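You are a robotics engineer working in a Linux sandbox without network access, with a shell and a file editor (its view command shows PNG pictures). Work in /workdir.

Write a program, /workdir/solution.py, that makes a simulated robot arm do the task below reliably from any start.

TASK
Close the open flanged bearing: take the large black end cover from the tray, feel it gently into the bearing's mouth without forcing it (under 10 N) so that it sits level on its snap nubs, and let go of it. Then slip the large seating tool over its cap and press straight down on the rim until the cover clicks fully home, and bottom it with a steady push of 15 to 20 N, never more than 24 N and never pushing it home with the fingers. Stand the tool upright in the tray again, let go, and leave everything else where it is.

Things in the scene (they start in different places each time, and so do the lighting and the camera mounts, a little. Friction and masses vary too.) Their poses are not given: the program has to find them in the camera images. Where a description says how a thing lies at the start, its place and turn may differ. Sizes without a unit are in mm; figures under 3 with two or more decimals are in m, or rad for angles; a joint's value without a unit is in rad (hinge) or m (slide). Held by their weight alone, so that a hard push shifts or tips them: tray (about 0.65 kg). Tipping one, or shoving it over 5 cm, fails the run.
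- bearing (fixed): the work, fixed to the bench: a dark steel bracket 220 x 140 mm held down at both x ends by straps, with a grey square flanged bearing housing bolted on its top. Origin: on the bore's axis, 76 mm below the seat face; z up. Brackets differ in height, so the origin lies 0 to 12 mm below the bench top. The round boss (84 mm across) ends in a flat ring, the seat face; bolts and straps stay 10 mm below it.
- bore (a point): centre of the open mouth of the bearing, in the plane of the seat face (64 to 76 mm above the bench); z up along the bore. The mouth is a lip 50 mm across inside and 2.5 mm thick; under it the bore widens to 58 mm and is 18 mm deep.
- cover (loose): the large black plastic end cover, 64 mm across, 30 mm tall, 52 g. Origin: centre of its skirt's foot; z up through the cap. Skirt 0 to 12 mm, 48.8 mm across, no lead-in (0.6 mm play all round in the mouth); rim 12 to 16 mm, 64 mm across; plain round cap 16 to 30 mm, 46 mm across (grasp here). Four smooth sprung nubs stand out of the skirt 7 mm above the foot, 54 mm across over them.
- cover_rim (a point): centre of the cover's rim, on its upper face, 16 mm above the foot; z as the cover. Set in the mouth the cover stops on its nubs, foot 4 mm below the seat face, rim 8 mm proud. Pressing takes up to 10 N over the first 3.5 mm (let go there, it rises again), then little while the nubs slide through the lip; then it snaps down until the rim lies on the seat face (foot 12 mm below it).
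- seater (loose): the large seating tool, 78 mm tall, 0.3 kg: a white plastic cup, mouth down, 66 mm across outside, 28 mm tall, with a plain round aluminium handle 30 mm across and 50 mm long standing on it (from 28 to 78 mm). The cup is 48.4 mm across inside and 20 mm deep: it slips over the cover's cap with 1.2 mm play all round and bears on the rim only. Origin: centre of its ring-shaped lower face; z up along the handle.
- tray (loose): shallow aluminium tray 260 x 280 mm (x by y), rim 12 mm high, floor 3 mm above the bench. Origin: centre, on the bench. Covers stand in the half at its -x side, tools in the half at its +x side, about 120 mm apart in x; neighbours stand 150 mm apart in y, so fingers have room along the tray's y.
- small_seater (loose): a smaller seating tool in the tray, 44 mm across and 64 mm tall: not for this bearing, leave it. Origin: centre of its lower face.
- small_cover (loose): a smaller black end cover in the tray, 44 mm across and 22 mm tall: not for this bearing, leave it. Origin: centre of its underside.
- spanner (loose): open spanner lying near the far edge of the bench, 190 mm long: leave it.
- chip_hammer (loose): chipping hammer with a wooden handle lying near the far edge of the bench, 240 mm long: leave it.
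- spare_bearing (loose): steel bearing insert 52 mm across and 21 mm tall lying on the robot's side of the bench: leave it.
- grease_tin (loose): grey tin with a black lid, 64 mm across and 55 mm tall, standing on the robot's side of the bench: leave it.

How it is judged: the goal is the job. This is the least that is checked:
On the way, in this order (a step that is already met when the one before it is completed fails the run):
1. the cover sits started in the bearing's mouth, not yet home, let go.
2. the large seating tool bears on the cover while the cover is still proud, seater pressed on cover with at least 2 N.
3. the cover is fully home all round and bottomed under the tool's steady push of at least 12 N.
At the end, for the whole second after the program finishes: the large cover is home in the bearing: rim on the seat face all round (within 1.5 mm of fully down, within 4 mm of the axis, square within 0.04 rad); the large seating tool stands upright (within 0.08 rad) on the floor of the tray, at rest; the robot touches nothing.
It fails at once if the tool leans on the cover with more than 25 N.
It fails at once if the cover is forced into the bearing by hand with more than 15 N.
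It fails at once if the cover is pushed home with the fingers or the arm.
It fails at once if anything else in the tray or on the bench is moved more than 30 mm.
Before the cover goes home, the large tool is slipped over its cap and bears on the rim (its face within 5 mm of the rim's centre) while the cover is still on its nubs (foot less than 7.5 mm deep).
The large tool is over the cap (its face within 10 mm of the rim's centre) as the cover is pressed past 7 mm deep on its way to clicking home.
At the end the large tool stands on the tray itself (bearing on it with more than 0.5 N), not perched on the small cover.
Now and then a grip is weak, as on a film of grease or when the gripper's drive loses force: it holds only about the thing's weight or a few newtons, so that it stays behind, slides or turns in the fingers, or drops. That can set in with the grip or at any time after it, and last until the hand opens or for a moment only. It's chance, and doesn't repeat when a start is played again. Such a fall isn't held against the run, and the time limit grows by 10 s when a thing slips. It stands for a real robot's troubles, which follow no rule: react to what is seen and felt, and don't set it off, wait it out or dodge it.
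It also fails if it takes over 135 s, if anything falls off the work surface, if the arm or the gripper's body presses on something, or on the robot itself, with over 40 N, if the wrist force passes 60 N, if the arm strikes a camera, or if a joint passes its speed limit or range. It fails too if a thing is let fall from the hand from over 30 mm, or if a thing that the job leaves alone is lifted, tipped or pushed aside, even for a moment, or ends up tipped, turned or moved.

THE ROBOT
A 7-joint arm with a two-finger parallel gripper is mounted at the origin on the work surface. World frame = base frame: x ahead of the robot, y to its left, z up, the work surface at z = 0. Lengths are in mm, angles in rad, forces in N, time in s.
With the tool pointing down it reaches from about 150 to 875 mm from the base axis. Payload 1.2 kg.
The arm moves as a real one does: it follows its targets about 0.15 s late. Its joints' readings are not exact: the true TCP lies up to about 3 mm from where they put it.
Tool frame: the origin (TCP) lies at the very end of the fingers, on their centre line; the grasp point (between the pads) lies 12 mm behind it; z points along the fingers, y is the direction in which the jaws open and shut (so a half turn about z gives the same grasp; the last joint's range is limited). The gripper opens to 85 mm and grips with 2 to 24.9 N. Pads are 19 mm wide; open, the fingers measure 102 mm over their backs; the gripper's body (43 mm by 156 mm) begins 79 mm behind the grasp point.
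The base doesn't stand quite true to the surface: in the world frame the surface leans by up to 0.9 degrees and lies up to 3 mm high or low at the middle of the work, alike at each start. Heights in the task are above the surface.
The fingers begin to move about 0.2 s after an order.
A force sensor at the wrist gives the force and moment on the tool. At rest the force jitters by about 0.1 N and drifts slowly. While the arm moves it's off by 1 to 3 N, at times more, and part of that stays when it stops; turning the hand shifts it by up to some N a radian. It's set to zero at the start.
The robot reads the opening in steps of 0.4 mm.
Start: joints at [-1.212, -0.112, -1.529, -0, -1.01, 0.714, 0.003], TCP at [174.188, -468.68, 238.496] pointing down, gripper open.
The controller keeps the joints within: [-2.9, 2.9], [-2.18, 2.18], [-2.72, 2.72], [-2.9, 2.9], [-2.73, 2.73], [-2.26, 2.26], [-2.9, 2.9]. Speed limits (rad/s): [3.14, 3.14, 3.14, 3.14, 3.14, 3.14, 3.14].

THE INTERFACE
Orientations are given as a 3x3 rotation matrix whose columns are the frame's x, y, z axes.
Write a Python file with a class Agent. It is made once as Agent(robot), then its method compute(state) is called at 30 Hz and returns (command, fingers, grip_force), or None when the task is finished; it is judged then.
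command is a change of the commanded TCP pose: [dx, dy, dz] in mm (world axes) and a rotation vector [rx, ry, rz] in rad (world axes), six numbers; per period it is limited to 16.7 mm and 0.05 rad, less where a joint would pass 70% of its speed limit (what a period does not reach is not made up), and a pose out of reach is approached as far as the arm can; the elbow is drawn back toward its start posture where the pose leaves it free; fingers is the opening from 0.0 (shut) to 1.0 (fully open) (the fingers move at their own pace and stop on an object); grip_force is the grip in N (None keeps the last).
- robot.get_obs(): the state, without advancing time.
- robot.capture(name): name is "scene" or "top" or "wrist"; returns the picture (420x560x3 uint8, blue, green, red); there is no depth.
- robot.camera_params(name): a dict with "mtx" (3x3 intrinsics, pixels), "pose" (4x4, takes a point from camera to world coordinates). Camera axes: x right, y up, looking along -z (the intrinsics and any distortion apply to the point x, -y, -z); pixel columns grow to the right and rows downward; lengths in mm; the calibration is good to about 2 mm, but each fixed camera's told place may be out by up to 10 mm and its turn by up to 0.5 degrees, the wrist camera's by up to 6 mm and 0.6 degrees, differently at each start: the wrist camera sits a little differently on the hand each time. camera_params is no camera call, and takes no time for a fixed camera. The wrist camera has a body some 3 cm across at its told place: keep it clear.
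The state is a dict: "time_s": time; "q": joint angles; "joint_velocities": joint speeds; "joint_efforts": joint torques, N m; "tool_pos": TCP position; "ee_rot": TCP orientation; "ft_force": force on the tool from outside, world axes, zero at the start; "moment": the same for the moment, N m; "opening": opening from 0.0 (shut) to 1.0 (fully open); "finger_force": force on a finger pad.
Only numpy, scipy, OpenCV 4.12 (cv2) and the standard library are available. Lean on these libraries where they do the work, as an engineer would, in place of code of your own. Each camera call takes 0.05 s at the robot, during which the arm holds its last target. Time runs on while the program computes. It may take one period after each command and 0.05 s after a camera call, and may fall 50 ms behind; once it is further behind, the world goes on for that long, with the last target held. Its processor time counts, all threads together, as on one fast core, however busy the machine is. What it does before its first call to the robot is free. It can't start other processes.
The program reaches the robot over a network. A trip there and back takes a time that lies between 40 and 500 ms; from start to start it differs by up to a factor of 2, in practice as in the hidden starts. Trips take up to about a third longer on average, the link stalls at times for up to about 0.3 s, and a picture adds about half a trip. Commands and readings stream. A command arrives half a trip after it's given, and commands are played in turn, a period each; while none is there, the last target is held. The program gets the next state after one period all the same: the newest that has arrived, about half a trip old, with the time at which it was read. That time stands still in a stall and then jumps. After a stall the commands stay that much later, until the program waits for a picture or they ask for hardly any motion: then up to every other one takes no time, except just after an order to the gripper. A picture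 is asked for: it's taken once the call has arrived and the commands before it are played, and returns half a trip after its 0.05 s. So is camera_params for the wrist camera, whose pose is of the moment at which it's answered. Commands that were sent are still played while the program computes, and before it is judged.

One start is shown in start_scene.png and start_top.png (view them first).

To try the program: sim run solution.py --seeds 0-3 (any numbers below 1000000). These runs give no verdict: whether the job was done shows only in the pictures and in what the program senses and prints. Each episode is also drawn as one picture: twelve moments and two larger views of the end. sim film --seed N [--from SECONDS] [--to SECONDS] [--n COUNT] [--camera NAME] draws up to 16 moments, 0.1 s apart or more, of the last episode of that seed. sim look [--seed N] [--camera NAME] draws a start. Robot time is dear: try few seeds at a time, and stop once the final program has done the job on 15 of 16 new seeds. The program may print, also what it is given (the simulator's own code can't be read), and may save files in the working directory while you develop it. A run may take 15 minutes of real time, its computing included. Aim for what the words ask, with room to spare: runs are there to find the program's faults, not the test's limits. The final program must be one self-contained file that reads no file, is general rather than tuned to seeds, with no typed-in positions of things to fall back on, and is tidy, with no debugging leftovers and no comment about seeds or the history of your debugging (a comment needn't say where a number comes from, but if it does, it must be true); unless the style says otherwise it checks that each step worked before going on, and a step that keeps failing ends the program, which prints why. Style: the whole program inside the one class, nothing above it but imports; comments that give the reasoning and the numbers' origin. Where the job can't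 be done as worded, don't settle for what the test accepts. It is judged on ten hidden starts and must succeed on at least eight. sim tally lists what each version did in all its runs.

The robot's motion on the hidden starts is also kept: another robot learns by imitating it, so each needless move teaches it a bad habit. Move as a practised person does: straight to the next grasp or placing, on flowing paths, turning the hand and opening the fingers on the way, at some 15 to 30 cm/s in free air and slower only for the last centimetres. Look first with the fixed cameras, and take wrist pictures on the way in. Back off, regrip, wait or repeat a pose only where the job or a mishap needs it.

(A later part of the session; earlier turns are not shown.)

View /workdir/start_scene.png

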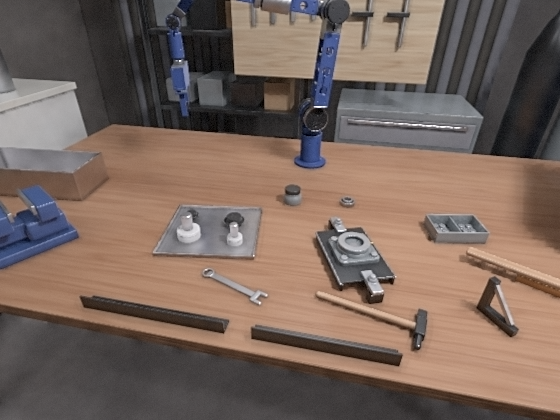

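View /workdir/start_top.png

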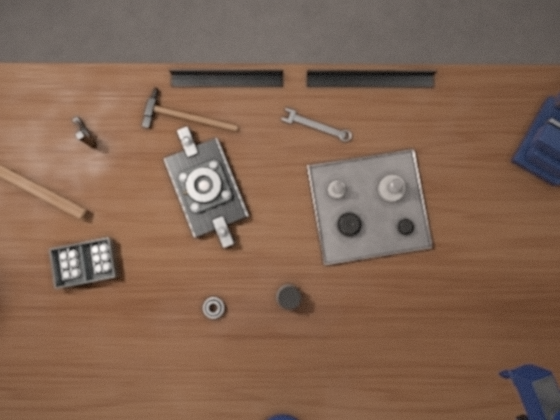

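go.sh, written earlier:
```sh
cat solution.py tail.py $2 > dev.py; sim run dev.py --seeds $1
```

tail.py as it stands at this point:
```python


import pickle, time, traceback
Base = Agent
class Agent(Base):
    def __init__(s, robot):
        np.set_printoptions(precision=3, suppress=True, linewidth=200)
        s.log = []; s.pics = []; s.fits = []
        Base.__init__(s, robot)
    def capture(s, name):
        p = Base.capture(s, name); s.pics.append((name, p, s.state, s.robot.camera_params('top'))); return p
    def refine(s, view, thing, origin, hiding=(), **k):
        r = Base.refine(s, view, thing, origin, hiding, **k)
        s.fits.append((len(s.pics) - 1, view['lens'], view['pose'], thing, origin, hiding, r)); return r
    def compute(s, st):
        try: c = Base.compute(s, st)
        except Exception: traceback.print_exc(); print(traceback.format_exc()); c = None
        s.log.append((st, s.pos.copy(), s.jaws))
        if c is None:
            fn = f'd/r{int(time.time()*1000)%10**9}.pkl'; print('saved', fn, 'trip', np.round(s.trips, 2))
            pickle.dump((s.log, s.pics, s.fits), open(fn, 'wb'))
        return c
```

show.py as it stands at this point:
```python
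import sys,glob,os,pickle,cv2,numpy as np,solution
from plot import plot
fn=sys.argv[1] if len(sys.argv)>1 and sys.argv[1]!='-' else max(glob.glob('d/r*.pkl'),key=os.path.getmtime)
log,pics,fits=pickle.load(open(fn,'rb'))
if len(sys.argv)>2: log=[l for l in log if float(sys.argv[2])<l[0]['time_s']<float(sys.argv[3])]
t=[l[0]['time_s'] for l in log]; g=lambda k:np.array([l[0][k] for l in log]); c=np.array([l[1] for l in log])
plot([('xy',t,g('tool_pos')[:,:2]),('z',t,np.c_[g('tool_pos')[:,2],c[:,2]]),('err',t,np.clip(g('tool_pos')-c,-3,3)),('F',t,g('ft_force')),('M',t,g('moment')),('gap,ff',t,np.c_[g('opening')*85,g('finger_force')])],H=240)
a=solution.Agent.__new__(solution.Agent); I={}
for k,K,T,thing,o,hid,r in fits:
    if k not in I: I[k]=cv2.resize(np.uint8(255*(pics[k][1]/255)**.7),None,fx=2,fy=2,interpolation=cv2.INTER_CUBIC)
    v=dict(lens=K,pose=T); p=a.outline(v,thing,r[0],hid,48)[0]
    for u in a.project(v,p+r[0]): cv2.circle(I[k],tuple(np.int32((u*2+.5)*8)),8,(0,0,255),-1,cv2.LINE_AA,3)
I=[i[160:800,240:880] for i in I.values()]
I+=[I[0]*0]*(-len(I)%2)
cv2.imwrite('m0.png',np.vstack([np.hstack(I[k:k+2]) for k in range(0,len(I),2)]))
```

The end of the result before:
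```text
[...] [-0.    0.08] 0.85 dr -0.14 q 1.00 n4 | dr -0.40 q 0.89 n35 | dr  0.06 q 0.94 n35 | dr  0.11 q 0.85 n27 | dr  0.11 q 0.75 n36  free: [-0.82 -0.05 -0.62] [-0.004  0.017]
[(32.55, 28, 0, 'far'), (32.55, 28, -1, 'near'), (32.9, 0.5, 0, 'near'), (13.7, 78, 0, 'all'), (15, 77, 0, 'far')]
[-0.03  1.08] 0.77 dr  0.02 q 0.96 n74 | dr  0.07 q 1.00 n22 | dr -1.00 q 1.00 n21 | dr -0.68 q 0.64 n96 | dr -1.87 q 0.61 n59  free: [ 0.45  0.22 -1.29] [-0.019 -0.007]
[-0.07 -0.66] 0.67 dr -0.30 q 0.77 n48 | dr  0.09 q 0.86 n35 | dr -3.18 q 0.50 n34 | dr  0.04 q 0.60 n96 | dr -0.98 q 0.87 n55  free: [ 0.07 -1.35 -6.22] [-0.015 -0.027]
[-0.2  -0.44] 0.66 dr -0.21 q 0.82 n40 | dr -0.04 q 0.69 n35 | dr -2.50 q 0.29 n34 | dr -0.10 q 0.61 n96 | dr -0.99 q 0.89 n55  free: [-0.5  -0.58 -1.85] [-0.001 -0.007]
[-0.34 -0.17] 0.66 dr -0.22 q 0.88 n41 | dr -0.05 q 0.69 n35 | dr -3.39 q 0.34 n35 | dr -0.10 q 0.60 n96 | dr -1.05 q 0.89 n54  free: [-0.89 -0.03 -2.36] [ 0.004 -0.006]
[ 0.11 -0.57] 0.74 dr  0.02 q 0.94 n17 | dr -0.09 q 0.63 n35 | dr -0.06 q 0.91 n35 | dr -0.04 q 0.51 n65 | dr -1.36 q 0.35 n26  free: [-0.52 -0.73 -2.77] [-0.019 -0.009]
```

```bash
cd /workdir; cat > solution.py <<'E'
import cv2
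import numpy as np
from scipy.ndimage import map_coordinates
from scipy.optimize import least_squares
from scipy.spatial.transform import Rotation


class Agent:
    class Mishap(Exception):
        pass

    class GiveUp(Exception):
        pass

    RATE = 30
    STROKE = 85.0
    UP = np.array([0.0, 0.0, 1.0])
    FLIP = np.diag([1.0, -1.0, -1.0, 1.0])
    START, START_YAW = (174.188, -468.68, 238.496), np.pi - 1.212 - 0.003
    FAST, BRISK, SLOW = 270.0, 180.0, 40.0
    DIP = 0.065
    PUSH = 17.5

    COVER = dict(name="cover", width=46, height=30, hold=19, solids=[(32, 12, 16), (23, 16, 30)],
                 rings=[(32, 15.3, 1, "far"), (31.75, 12.7, 1, "near"), (22.55, 30, -1, "near"),
                        (23, 29.4, 0, "far")])
    TOOL = dict(name="tool", width=30, height=78, hold=36, solids=[(33, 0, 28), (15, 28, 78)],
                rings=[(32.5, 28, 0, "far"), (32.5, 28, -1, "near"), (13.65, 78, 0, "all")])
    HELD_TOOL = dict(TOOL, rings=TOOL["rings"] + [(32.85, 0.5, 0, "near")])
    SEAT = dict(name="bearing", solids=[], rings=[(25.05, 0, 1, "all"), (41.85, 0, -1, "all")])
    FINGER = [[(-8.35, 0.1, -1.0), (8.66, -0.1, -1.7), (8.68, 0.0, -28.8)],
              [(8.57, 3.46, -39.6), (8.83, 6.76, -52.5), (8.91, 4.97, -67.9)],
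              [(-10.95, 25.9, -75.5), (-9.05, 11.8, -73.5), (-9.19, 13.74, -49.7), (-9.09, 8.12, -28.6),
               (-8.95, 8.15, -0.06), (-9.67, 2.82, -1.58)]]

    def __init__(self, robot):
        self.robot = robot
        self.state = robot.get_obs()
        self.pos, self.rot = np.array(self.START), self.pointing_down(self.START_YAW)
        self.jaws = self.STROKE
        self.held = None
        self.astray = False
        self.tool_stand = None
        self.trips = []
        self.job = self.run()

    def compute(self, state):
        self.state = state
        pos, rot = self.pos.copy(), self.rot
        try:
            next(self.job)
        except StopIteration:
            return None
        except self.GiveUp as why:
            print("Stopped:", why)
            return None
        return np.r_[self.pos - pos, (self.rot * rot.inv()).as_rotvec()], self.jaws / self.STROKE, 24.9

    # ------------------------------------------------------------------ the job

    def run(self):
        self.survey()
        for thing, step in ((self.COVER, self.start_cover), (self.TOOL, self.press_home),
                            (self.TOOL, self.put_tool_back)):
            for _ in range(5):
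                try:
                    if self.held is None:
                        yield from self.pick(thing)
                    yield from step()
                    break
                except self.Mishap as why:
                    print(f"{self.state['time_s']:.1f} s: {why}")
            else:
                raise self.GiveUp(f"{step.__name__} went wrong five times")

    def pick(self, thing):
        name = thing["name"]
        guess = self.place[name]
        rot = self.pointing_down(self.tray_yaw + np.pi)
        hover = np.r_[guess[:2], max(guess[2] + thing["height"] + 45, 170 if self.astray else 110)]
        legs = [(hover, self.FAST)]
        if self.pos[2] < 135:
            legs.insert(0, (np.r_[self.pos[:2], 135], self.BRISK))
        yield from self.travel(legs, rot, jaws=thing["width"] + 20)
        view = yield from self.look()
        if thing is self.TOOL:
            spots = self.tray_spots(2.0)
        else:
            spots = self.grid(guess, 36, 2.0)
        found, _ = self.search(view, thing, spots)
        found, _, share = self.locate(view, thing, found, self.fingers(), rise=10 if thing is self.COVER else 0.3)
        print(name, "found", found.round(1), "guess", guess.round(1), round(share, 2))
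        if thing is self.COVER:
            shift = found - guess
            self.tray = self.tray + shift
            self.place = {key: spot + shift for key, spot in self.place.items()}
        self.place[name] = found
        grasp = found + thing["hold"] * self.UP
        if thing is self.TOOL and self.tool_stand is None:
            self.tool_stand = found
        yield from self.travel([(found + (thing["height"] + 22) * self.UP, self.BRISK),
                                (grasp + 6 * self.UP, 150), (grasp, self.SLOW)])
        yield from self.grip(thing)

    def grip(self, thing):
        self.jaws = 0.0
        yield from self.wait(lambda: self.state["finger_force"] > 1 or self.gap() < thing["width"] - 4, 2.5)
        print("gap", self.gap(), self.state["finger_force"])
        if abs(self.gap() - thing["width"]) > 3:
            yield from self.release(thing)
            raise self.Mishap(f"the fingers missed the {thing['name']}")
        self.held = thing

    def release(self, thing):
        self.held, self.jaws = None, thing["width"] + 20
        yield from self.wait(lambda: self.gap() > thing["width"] + 3, 2.5)

    def carry_to_bearing(self, height, short, dip=0.0):
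        seat = self.place["bearing"]
        rot = Rotation.from_rotvec(dip * np.cross(self.UP, self.onward)) * self.pointing_down(self.bearing_yaw)
        over = np.r_[(seat - short * self.onward)[:2], height]
        yield from self.travel([(np.r_[self.pos[:2], height], self.BRISK), (over, self.FAST)], rot, ease=0.6)

    def start_cover(self):
        seat = self.place["bearing"]
        yield from self.carry_to_bearing(self.tray[2] + 78 + 12 + 19, 12, self.DIP)
        view = yield from self.look(exact=True)
        offset, turn = self.in_hand(view, self.COVER, -19)
        foot = self.state["tool_pos"] + self.state["ee_rot"] @ offset
        hiding = self.fingers() + self.solids(self.COVER, foot)
        seat, _ = self.search(view, self.SEAT, self.grid(seat, 15, 1.5, (-10, -5, 0, 5, 10)), hiding)
        seat, _, share = self.locate(view, self.SEAT, seat, hiding)
        print("seat", seat.round(2), share, self.place["bearing"])
        self.place["bearing"] = seat

        level = self.pointing_down(self.bearing_yaw) * turn.inv()
        dip = self.DIP * np.cross(self.UP, self.onward)
        rot = Rotation.from_rotvec(dip) * level
        ready = seat - 2 * self.onward - rot.apply(offset)
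        yield from self.travel([(ready + 12 * self.UP, 60), (ready + 3.5 * self.UP, 25)], rot)
        yield from self.zero_force()
        foot = self.pos + rot.apply(offset) - seat
        slid = levelled = 0.0
        for _ in range(7 * self.RATE):
            felt = self.state["tool_pos"] + self.state["ee_rot"] @ offset - seat
            if felt[2] < -1.8 or levelled:
                levelled = min(1.0, levelled + 1.5 / self.RATE)
                foot[:2] += 0.1 * (felt - foot)[:2]
            elif foot[2] < 0.3 and slid < 4:
                slid += 3 / self.RATE
                foot += 3 / self.RATE * self.onward
            foot[2] = max(foot[2] + self.sink(foot[2] - felt[2], 1.6), -4.5)
            self.rot = Rotation.from_rotvec((1 - levelled) * dip) * level
            self.pos = seat + foot - self.rot.apply(offset)
            if levelled == 1 and (felt[2] < -3.7 or self.force()[2] > 2):
                break
            yield from self.tick()
        else:
            raise self.Mishap("the cover did not go into the mouth")
        print("in", felt.round(2), slid, self.force())
        yield from self.release(self.COVER)
        view = yield from self.look()
        cover, tilt, share = self.locate(view, self.COVER, seat - 4 * self.UP, self.fingers(), lean=0.01)
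        seen, _, q = self.locate(view, self.SEAT, seat, self.fingers() + self.solids(self.COVER, cover), rise=0.3)
        print("set", (cover - seat).round(2), tilt, share, (seen - seat).round(2), q)
        self.place["cover"] = cover

    def press_home(self):
        seat, cover = self.place["bearing"], self.place["cover"]
        cap = cover[2] + 30
        yield from self.carry_to_bearing(cap + 72, 8)
        view = yield from self.look()
        offset, turn = self.in_hand(view, self.HELD_TOOL, -36)
        rot = self.pointing_down(self.bearing_yaw) * turn.inv()
        on_cap = np.r_[cover[:2], cap] - rot.apply(offset)
        yield from self.travel([(on_cap + 16 * self.UP, 90), (on_cap + 2.5 * self.UP, 30)], rot)
        yield from self.zero_force()
        touched = yield from self.feel_down(on_cap[2] - 2.5, 1.2, 1.8)
        print("cap", (self.state["tool_pos"] - on_cap).round(2), touched)
        if touched:
            raise self.Mishap("the tool met the top of the cap")
        while self.pos[2] > on_cap[2] - 14:
            self.pos[2] -= 12 / self.RATE
            yield from self.tick()
        stiffness = 2.0 * (680 / np.hypot(*seat[:2])) ** 2
        steady = 0
        for _ in range(20 * self.RATE):
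            force = self.force()
            self.pos[2] -= np.clip((self.PUSH - force[2]) / (1.6 * self.lag()), -8, 8) / stiffness / self.RATE
            self.pos[:2] += 0.1 * force[:2] / self.RATE
            steady = steady + 1 if abs(force[2] - self.PUSH) < 2 else 0
            if steady > 0.7 * self.RATE:
                break
            yield from self.tick()
        view = yield from self.look()
        offset, _ = self.in_hand(view, self.HELD_TOOL, offset[2])
        face = self.state["tool_pos"] + self.state["ee_rot"] @ offset
        print("home", (face - seat).round(2), self.force(), self.lag(), "lead", self.state["tool_pos"] - self.pos,
              np.hypot(*seat[:2]))

    def put_tool_back(self):
        stand = self.tool_stand
        carry = self.place["bearing"][2] + 18 + 72
        rot = self.pointing_down(self.tray_yaw + np.pi)
        yield from self.travel([(self.pos + 12 * self.UP, self.SLOW), (np.r_[self.pos[:2], carry], self.BRISK),
                                (np.r_[stand[:2], carry], self.FAST), (stand + 90 * self.UP, self.BRISK)], rot)
        view = yield from self.look()
        offset, turn = self.in_hand(view, self.HELD_TOOL, -36)
        rot = rot * turn.inv()
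        down = stand - rot.apply(offset)
        yield from self.travel([(down + 12 * self.UP, 120), (down + 3 * self.UP, self.SLOW)], rot)
        yield from self.zero_force()
        touched = yield from self.feel_down(down[2] - 8, 1.5, 2.2)
        print("stood", (self.state["tool_pos"] - down).round(2), touched)
        yield from self.release(self.TOOL)
        yield from self.travel([(stand + 115 * self.UP, self.BRISK)])

    # ------------------------------------------------------------------ moving and feeling

    @staticmethod
    def pointing_down(yaw):
        return Rotation.from_euler("xz", [np.pi, yaw])

    def gap(self):
        return self.state["opening"] * self.STROKE

    def lag(self):
        return np.median(self.trips) + 0.15

    def force(self):
        return np.mean(self.forces[-2:], axis=0) - self.zero

    def emptied(self):
        return self.held is not None and self.gap() < self.held["width"] - 8

    def tick(self):
        yield
        self.forces = self.forces[-5:] + [self.state["ft_force"]]
        if self.emptied():
            name, self.held, self.astray = self.held["name"], None, True
            raise self.GiveUp(f"the {name} slipped out of the fingers")

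    def wait(self, done, seconds):
        for _ in range(round(seconds * self.RATE)):
            if done():
                return
            yield from self.tick()

    def travel(self, legs, rot=None, jaws=None, ease=0.5):
        steps, at = [], self.pos
        for goal, speed in legs:
            n = int(np.ceil(np.linalg.norm(goal - at) / speed * self.RATE)) or 1
            steps += [(goal - at) / n] * n
            at = goal
        turn = np.zeros(3) if rot is None else (rot * self.rot.inv()).as_rotvec()
        steps = np.array(steps)
        across = np.linalg.norm(steps[:, :2], axis=1) + 0.01
        steps = np.c_[steps, np.outer(across / across.sum(), turn)]
        window = np.hanning(int(ease * self.RATE) + 2)[1:-1]
        steps = np.array([np.convolve(column, window / window.sum()) for column in steps.T]).T
        for i, step in enumerate(steps):
            if jaws is not None and i == len(steps) // 2:
                self.jaws = jaws
            self.pos, self.rot = self.pos + step[:3], Rotation.from_rotvec(step[3:]) * self.rot
            yield from self.tick()

    def zero_force(self):
        yield from self.wait(lambda: np.linalg.norm(self.state["tool_pos"] - self.pos) < 1.5, 2.0)
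        self.zero = np.median(self.forces[-4:], axis=0)

    def sink(self, ahead, lead):
        allowed = lead * np.clip(1.2 - self.force()[2] / 3, -1, 1)
        pace = lead / self.lag() / self.RATE
        return np.clip(-allowed - ahead, -pace, pace)

    def feel_down(self, lowest, force, lead):
        for _ in range(10 * self.RATE):
            z = self.state["tool_pos"][2]
            if self.force()[2] > force:
                return True
            if z < lowest:
                break
            self.pos[2] += self.sink(self.pos[2] - z, lead)
            yield from self.tick()
        return False

    # ------------------------------------------------------------------ seeing

    def capture(self, name):
        before = self.robot.get_obs()["time_s"]
        picture = self.robot.capture(name)
        self.state = self.robot.get_obs()
        self.trips.append(max(0.04, (self.state["time_s"] - before - 0.05) / 1.5))
        return picture

    def hand_pose(self):
        pose = np.eye(4)
        pose[:3, :3], pose[:3, 3] = self.state["ee_rot"], self.state["tool_pos"]
        return pose

    def look(self, exact=False):
        yield from self.wait(lambda: False, 0.25)
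        if exact:
            yield from self.wait(lambda: np.linalg.norm(self.state["tool_pos"] - self.pos) < 1.0, 1.5)
        before = self.state["tool_pos"]
        picture = self.capture("wrist")
        if exact:
            print("moved", (self.state["tool_pos"] - before).round(2))
        return self.make_view(picture.mean(axis=2), self.lens, self.hand_pose() @ self.mount)

    def in_hand(self, view, thing, height):
        view = dict(view, pose=self.FLIP @ self.mount)
        hiding = self.fingers(self.FLIP)
        best = (-1,)
        for turn in (0.0,):
            spots = self.grid(height * self.UP, 6, 1, np.arange(-10, 7, 2))
            origin, score = self.search(view, thing, spots[np.abs(spots[:, 1]) < 0.1], hiding)
        origin, tilt, share = self.locate(view, thing, origin, hiding, held=True, lean=0.01)
        print("in hand", origin.round(2), tilt, round(score, 2), round(share, 2))
        return origin * [1, -1, -1], Rotation.from_rotvec([0, 0, 0])

    @staticmethod
    def make_view(grey, lens, pose, blur=1.2, faint=0.012):
        grey = np.float32(grey)
        soft = cv2.GaussianBlur(np.log(grey + 20), (0, 0), blur)
        slope = np.dstack(np.gradient(soft)[::-1])
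        slope /= np.sqrt((slope ** 2).sum(axis=2, keepdims=True) + faint ** 2)
        return dict(grey=cv2.GaussianBlur(grey, (0, 0), 0.7), slope=slope, lens=lens, pose=pose)

    @staticmethod
    def project(view, points):
        local = (points - view["pose"][:3, 3]) @ view["pose"][:3, :3]
        return local[..., :2] / local[..., 2:] * [-1, 1] * np.diag(view["lens"])[:2] + view["lens"][:2, 2]

    @staticmethod
    def grid(centre, reach, step, heights=(0,)):
        span = np.arange(-reach, reach + step / 2, step)
        return centre + np.stack(np.meshgrid(span, span, heights), axis=-1).reshape(-1, 3)

    def in_tray(self, points, margin):
        local = (points[..., :2] - self.tray[:2]) @ Rotation.from_euler("z", self.tray_yaw).as_matrix()[:2, :2]
        return (np.abs(local) < np.array([130, 140]) - margin).all(axis=-1)

    def tray_spots(self, step):
        spots = self.grid(self.tray, 170, step)
        return spots[self.in_tray(spots, 20)]

    def fingers(self, hand=None):
        hand = self.hand_pose() if hand is None else hand
        return [(*(hand @ [0, side * (self.gap() / 2 + out), -(low + high) / 2, 1])[:2], r,
                 hand[2, 3] + low, hand[2, 3] + high)
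                for side in (-1, 1) for out, r, low, high in ((5, 9, 0, 30), (9, 10, 30, 90))]

    @staticmethod
    def solids(thing, origin):
        return [(*origin[:2], r, origin[2] + low, origin[2] + high) for r, low, high in thing["solids"]]

    def outline(self, view, thing, origin, hiding=(), count=96):
        angle = np.linspace(0, 2 * np.pi, count, endpoint=False)
        out = np.c_[np.cos(angle), np.sin(angle), np.zeros(count)]
        parts = []
        for r, z, sign, side in thing["rings"]:
            points = origin + r * out + z * self.UP
            ray = view["pose"][:3, 3] - points
            facing = (ray * out).sum(axis=1)
            seen = {"all": np.ones(count, bool), "far": facing < 0, "near": facing >= 0}[side]
            level = origin[2] + z
            for x, y, radius, low, high in [s for s in self.solids(thing, origin) if s[3] > level - 1] + list(hiding):
                if high > level:
                    rise = np.linspace(max(low, level), high, 12)[:, None, None] - level
                    passing = (points + ray * rise / ray[:, 2:])[..., :2]
                    seen &= np.linalg.norm(passing - (x, y), axis=2).min(axis=0) > radius + 1.5
            parts.append(np.c_[points - origin, np.cross(self.UP, out), np.full(count, sign)][seen])
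        parts = np.vstack(parts)
        return parts[:, :3], parts[:, 3:6], parts[:, 6]

    def normals(self, view, points, tangents):
        pixels = self.project(view, points)
        along = self.project(view, points + 0.1 * tangents) - pixels
        return pixels, along[:, ::-1] * [-1, 1] / np.linalg.norm(along, axis=1, keepdims=True)

    def match(self, view, points, tangents, signs, shifts):
        normals = np.float32(self.normals(view, points + shifts.mean(axis=0), tangents)[1])
        to_image = view["lens"] * [1, -1, -1] @ view["pose"][:3, :3].T
        u, v, w = (np.float32(to_image @ shifts.T)[:, :, None]
                   + np.float32(to_image @ (points - view["pose"][:3, 3]).T)[:, None])
        slope = cv2.remap(view["slope"], u / w, v / w, cv2.INTER_LINEAR)
        across = slope[..., 0] * normals[:, 0] + slope[..., 1] * normals[:, 1]
        either = 2 * across ** 2 - slope[..., 0] ** 2 - slope[..., 1] ** 2
        return np.where(signs, np.float32(signs) * across, either).mean(axis=1)

    def search(self, view, thing, spots, hiding=()):
        scores = self.match(view, *self.outline(view, thing, spots.mean(axis=0), hiding, 32), spots)
        return spots[scores.argmax()], scores.max()

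    @staticmethod
    def find_edges(view, pixels, normals, signs, reach):
        span = np.arange(-reach, reach + 0.01, 0.25)
        probes = pixels[:, None] + span[:, None] * normals[:, None]
        sideways = (normals[:, ::-1] * [-1, 1])[:, None]
        profile = sum(map_coordinates(view["grey"], (probes + k * sideways).T[::-1], order=1, cval=np.nan).T
                      for k in (-1, 0, 1)) / 3
        slope = np.nan_to_num(np.gradient(profile, 0.25, axis=1))
        slope = np.where(signs[:, None], signs[:, None] * slope, np.abs(slope))
        peak, rows = slope.argmax(axis=1), np.arange(len(pixels))
        inner = np.clip(peak, 1, len(span) - 2)
        a, b, c = slope[rows, inner - 1], slope[rows, inner], slope[rows, inner + 1]
        offset = span[inner] + 0.125 * np.clip((a - c) / (a - 2 * b + c - 1e-9), -1, 1)
        return pixels + offset[:, None] * normals, np.clip((b - 1.5) / 5, 0, 1) * (peak == inner)

    def fit(self, view, model, signs, spread):
        x = np.zeros(len(spread))
        for reach in (3, 2, 1.5):
            pixels, normals = self.normals(view, *model(x))
            edges, weight = self.find_edges(view, pixels, normals, signs, reach)

            def misses(x):
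                return ((self.project(view, model(x)[0]) - edges) * normals).sum(axis=1)

            def cost(x):
                return np.r_[np.arctan(2 * misses(x)) / 2 * weight, x / spread]

            x = least_squares(cost, x, x_scale=spread, max_nfev=12, ftol=1e-4).x
        return x, np.mean((np.abs(misses(x)) < 0.7) & (weight > 0))

    def locate(self, view, thing, origin, hiding, rise=10.0, lean=0.001, held=False):
        if not held:
            origin, _ = self.search(view, thing, self.grid(origin, 4, 1, (-4, -2, 0, 2, 4) if rise > 1 else (0,)), hiding)
        points, tangents, signs = self.outline(view, thing, origin, hiding)

        def model(x):
            return origin + x[:3] + points + np.cross([x[3], x[4], 0], points), tangents

        x, share = self.fit(view, model, signs, np.array([10, 0.1 if held else 10, rise, 0.001 if held else lean, lean]))
        return origin + x[:3], x[3:].round(4), share

    def calibrate_mount(self, picture, told):
        view = self.make_view(picture[..., 2], self.lens, told, blur=2.0)
        ends = np.array([pair for line in self.FINGER for pair in zip(line, line[1:])]) + [0, self.gap() / 2, 0]
        ends = np.r_[ends[:, ::-1], ends * [1, -1, 1]]
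        run = ends[:, 1] - ends[:, 0]
        points = (ends[:, :1] + np.linspace(0.2, 0.8, 7)[:, None] * run[:, None]).reshape(-1, 3)
        tangents = np.repeat(run / np.linalg.norm(run, axis=1, keepdims=True), 7, axis=0)
        signs = np.ones(len(points))
        shifts = self.grid(np.zeros(3), 9, 1, np.arange(-8, 9, 2))
        shift = shifts[self.match(view, points, tangents, signs, shifts).argmax()]

        def model(x):
            return Rotation.from_rotvec(x[3:]).apply(points) + shift + x[:3], tangents

        x, share = self.fit(view, model, signs, np.array([10, 10, 10, 0.02, 0.02, 0.02]))
        seen = np.eye(4)
        seen[:3, :3], seen[:3, 3] = Rotation.from_rotvec(x[3:]).as_matrix(), shift + x[:3]
        print("mount", (shift + x[:3]).round(2), x[3:].round(4), share)
        return np.linalg.inv(seen) @ told

    @staticmethod
    def find_rectangle(mask, size, step):
        x, y = np.meshgrid(*[np.arange(-220, 221, step)] * 2)
        best = (-1.0, 0, 0.0)
        for turn in np.radians(np.arange(-44, 45, 4)):
            c, s = np.cos(turn), np.sin(turn)
            beyond = np.maximum(np.abs(c * x + s * y) - size[0] / 2, np.abs(c * y - s * x) - size[1] / 2)
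            inside = np.clip(0.5 - beyond / step, 0, 1)
            border = np.clip(0.5 - (beyond - 20) / step, 0, 1) - inside
            kernel = np.float32(inside / inside.sum() - border / border.sum())
            score = cv2.filter2D(np.float32(mask), -1, kernel, borderType=cv2.BORDER_CONSTANT)
            best = max(best, (score.max(), score.argmax(), turn))
        return best

    def survey(self):
        self.forces = []
        self.read_overhead(self.capture("top"), self.robot.camera_params("top"))
        camera = self.robot.camera_params("wrist")
        picture = self.capture("wrist")
        self.lens = camera["mtx"]
        self.mount = self.calibrate_mount(picture, np.linalg.inv(self.hand_pose()) @ camera["pose"])
        seat = self.place["bearing"]
        around = np.cross(self.UP, seat) / np.hypot(*seat[:2])
        self.onward = around * np.sign(around @ (seat - self.tray))
        self.bearing_yaw = np.pi + np.arctan2(seat[1], seat[0])

    def read_overhead(self, picture, camera):
        view = self.make_view(picture.mean(axis=2), camera["mtx"], camera["pose"], blur=0.7)
        bold = self.make_view(picture.mean(axis=2), camera["mtx"], camera["pose"], blur=0.7, faint=0.1)
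        step = 10
        bench = np.stack(np.meshgrid(np.arange(150, 876, step), np.arange(-600, 601, step), 15), axis=-1)[:, :, 0]
        colour = cv2.remap(cv2.GaussianBlur(np.float32(picture), (0, 0), 1.5),
                           np.float32(self.project(view, bench)), None, cv2.INTER_LINEAR)
        light = colour.mean(axis=2)
        warmth = (colour[..., 2] - colour[..., 0]) / (light + 10)
        grey = np.clip(2 - warmth / (0.3 * np.median(warmth)), 0, 1)
        s1, cell, self.tray_yaw = self.find_rectangle(
            grey * np.clip(4 * light / np.median(light) - 2.4, 0, 1), (260, 280), step)
        self.tray = np.r_[bench.reshape(-1, 3)[cell][:2], 3.0]
        s2, cell, _ = self.find_rectangle(grey * ~self.in_tray(bench, -10), (220, 140), step)
        bracket = np.r_[bench.reshape(-1, 3)[cell][:2], 70.0]
        seat, s3 = self.search(view, self.SEAT, self.grid(bracket, 30, 1.5))
        spots = self.tray_spots(3.0)
        cover, s4 = self.search(bold, dict(solids=[], rings=[(32, 14, 1, "all")]), spots)
        spots = spots[np.linalg.norm(spots - cover, axis=1) > 50]
        small, s6 = self.search(bold, dict(solids=[], rings=[(22, 10, 1, "all")]), spots)
        spots = spots[np.linalg.norm(spots - small, axis=1) > 50]
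        tool, s5 = self.search(view, dict(self.TOOL, rings=[(32.8, 28, 0, "all"), (32.8, 0, 0, "near"), (15, 78, 0, "all")]), spots)
        self.place = dict(bearing=seat, cover=cover, tool=tool)
        print("top", np.round([s1, s2, s3, s4, s6, s5], 2))
E
python3 - <<'E'
s=open('/workdir/tail.py').read()
s=s.replace("def refine(s, view, thing, origin, hiding=(), **k):","def locate(s, view, thing, origin, hiding, **k):").replace("Base.refine","Base.locate")
open('/workdir/tail.py','w').write(s)
s=open('/workdir/show.py').read()
s=s.replace("I=[i[160:800,240:880] for i in I.values()]","I=[i[200:760,280:840] for i in I.values()]").replace("(-len(I)%2)","(-len(I)%3)").replace("I[k:k+2]) for k in range(0,len(I),2)","I[k:k+3]) for k in range(0,len(I),3)")
s=s.replace("('xy',t,g('tool_pos')[:,:2])","('xy',t,g('tool_pos')[:,:2]-np.median(g('tool_pos')[:,:2],0))")
open('/workdir/show.py','w').write(s)
E
sh go.sh 1; python3 show.py
```

View /workdir/m.png

View /workdir/m0.png

```text
seed 1: ran (46.54 s, 0.38 s of it while the program computed)
  peaks (forces smoothed over 0.04 s; joint_speed as a share of its limit): {'wrist_N': 15.13, 'joint_speed': 0.21}
  printed:
    top [0.84 0.73 0.99 0.87 0.86 0.73]
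    mount [ 2.99  4.65 -0.65] [-0.004  0.    -0.   ] 1.0
    cover found [591.6 171.8  -1. ] guess [581. 182.   3.] 0.81
    gap 45.82988655164264 20.835376381874084
    moved [ 0.86  0.47 -0.57]
    in hand [  1.71   0.01 -18.91] [ 0.    -0.003] 0.88 0.88
    seat [ 627.34 -258.53   66.07] 0.9791666666666666 [ 627.633 -254.176   65.976]
    in [ 0.39  0.17 -3.62] 3.800000000000002 [0.379 1.957 2.089]
    set [-0.38  0.65 -4.41] [-0.014  0.01 ] 0.8103448275862069 [ 0.01  0.88 -0.03] 0.9152542372881356
    tool found [689.4 147.4  -1. ] guess [687.6 150.8  -1. ] 0.65
    gap 29.697766485464427 21.865290105342865
    in hand [  1.63  -0.   -37.22] [ 0. -0.] 0.84 0.5
    cap [-0.   -0.04 -2.66] False
    in hand [-5.64 -0.01 30.63] [0. 0.] 0.08 0.06
    home [ 6.69 -2.09 70.59] [-3.924  1.874 17.851] 0.5110999999999997 lead [ 0.964 -0.362  7.235] 678.5212907672617
    in hand [  1.74   0.02 -36.07] [-0.    -0.006] 0.71 0.51
    stood [-0.02 -0.04  0.28] True
    saved d/r216345517.pkl trip [0.24 0.34 0.36 0.37 0.37 0.37 0.36 0.36 0.4 ]
seed 1 drawn, picture: /workdir/pics/film_5_1.png
1 run
```

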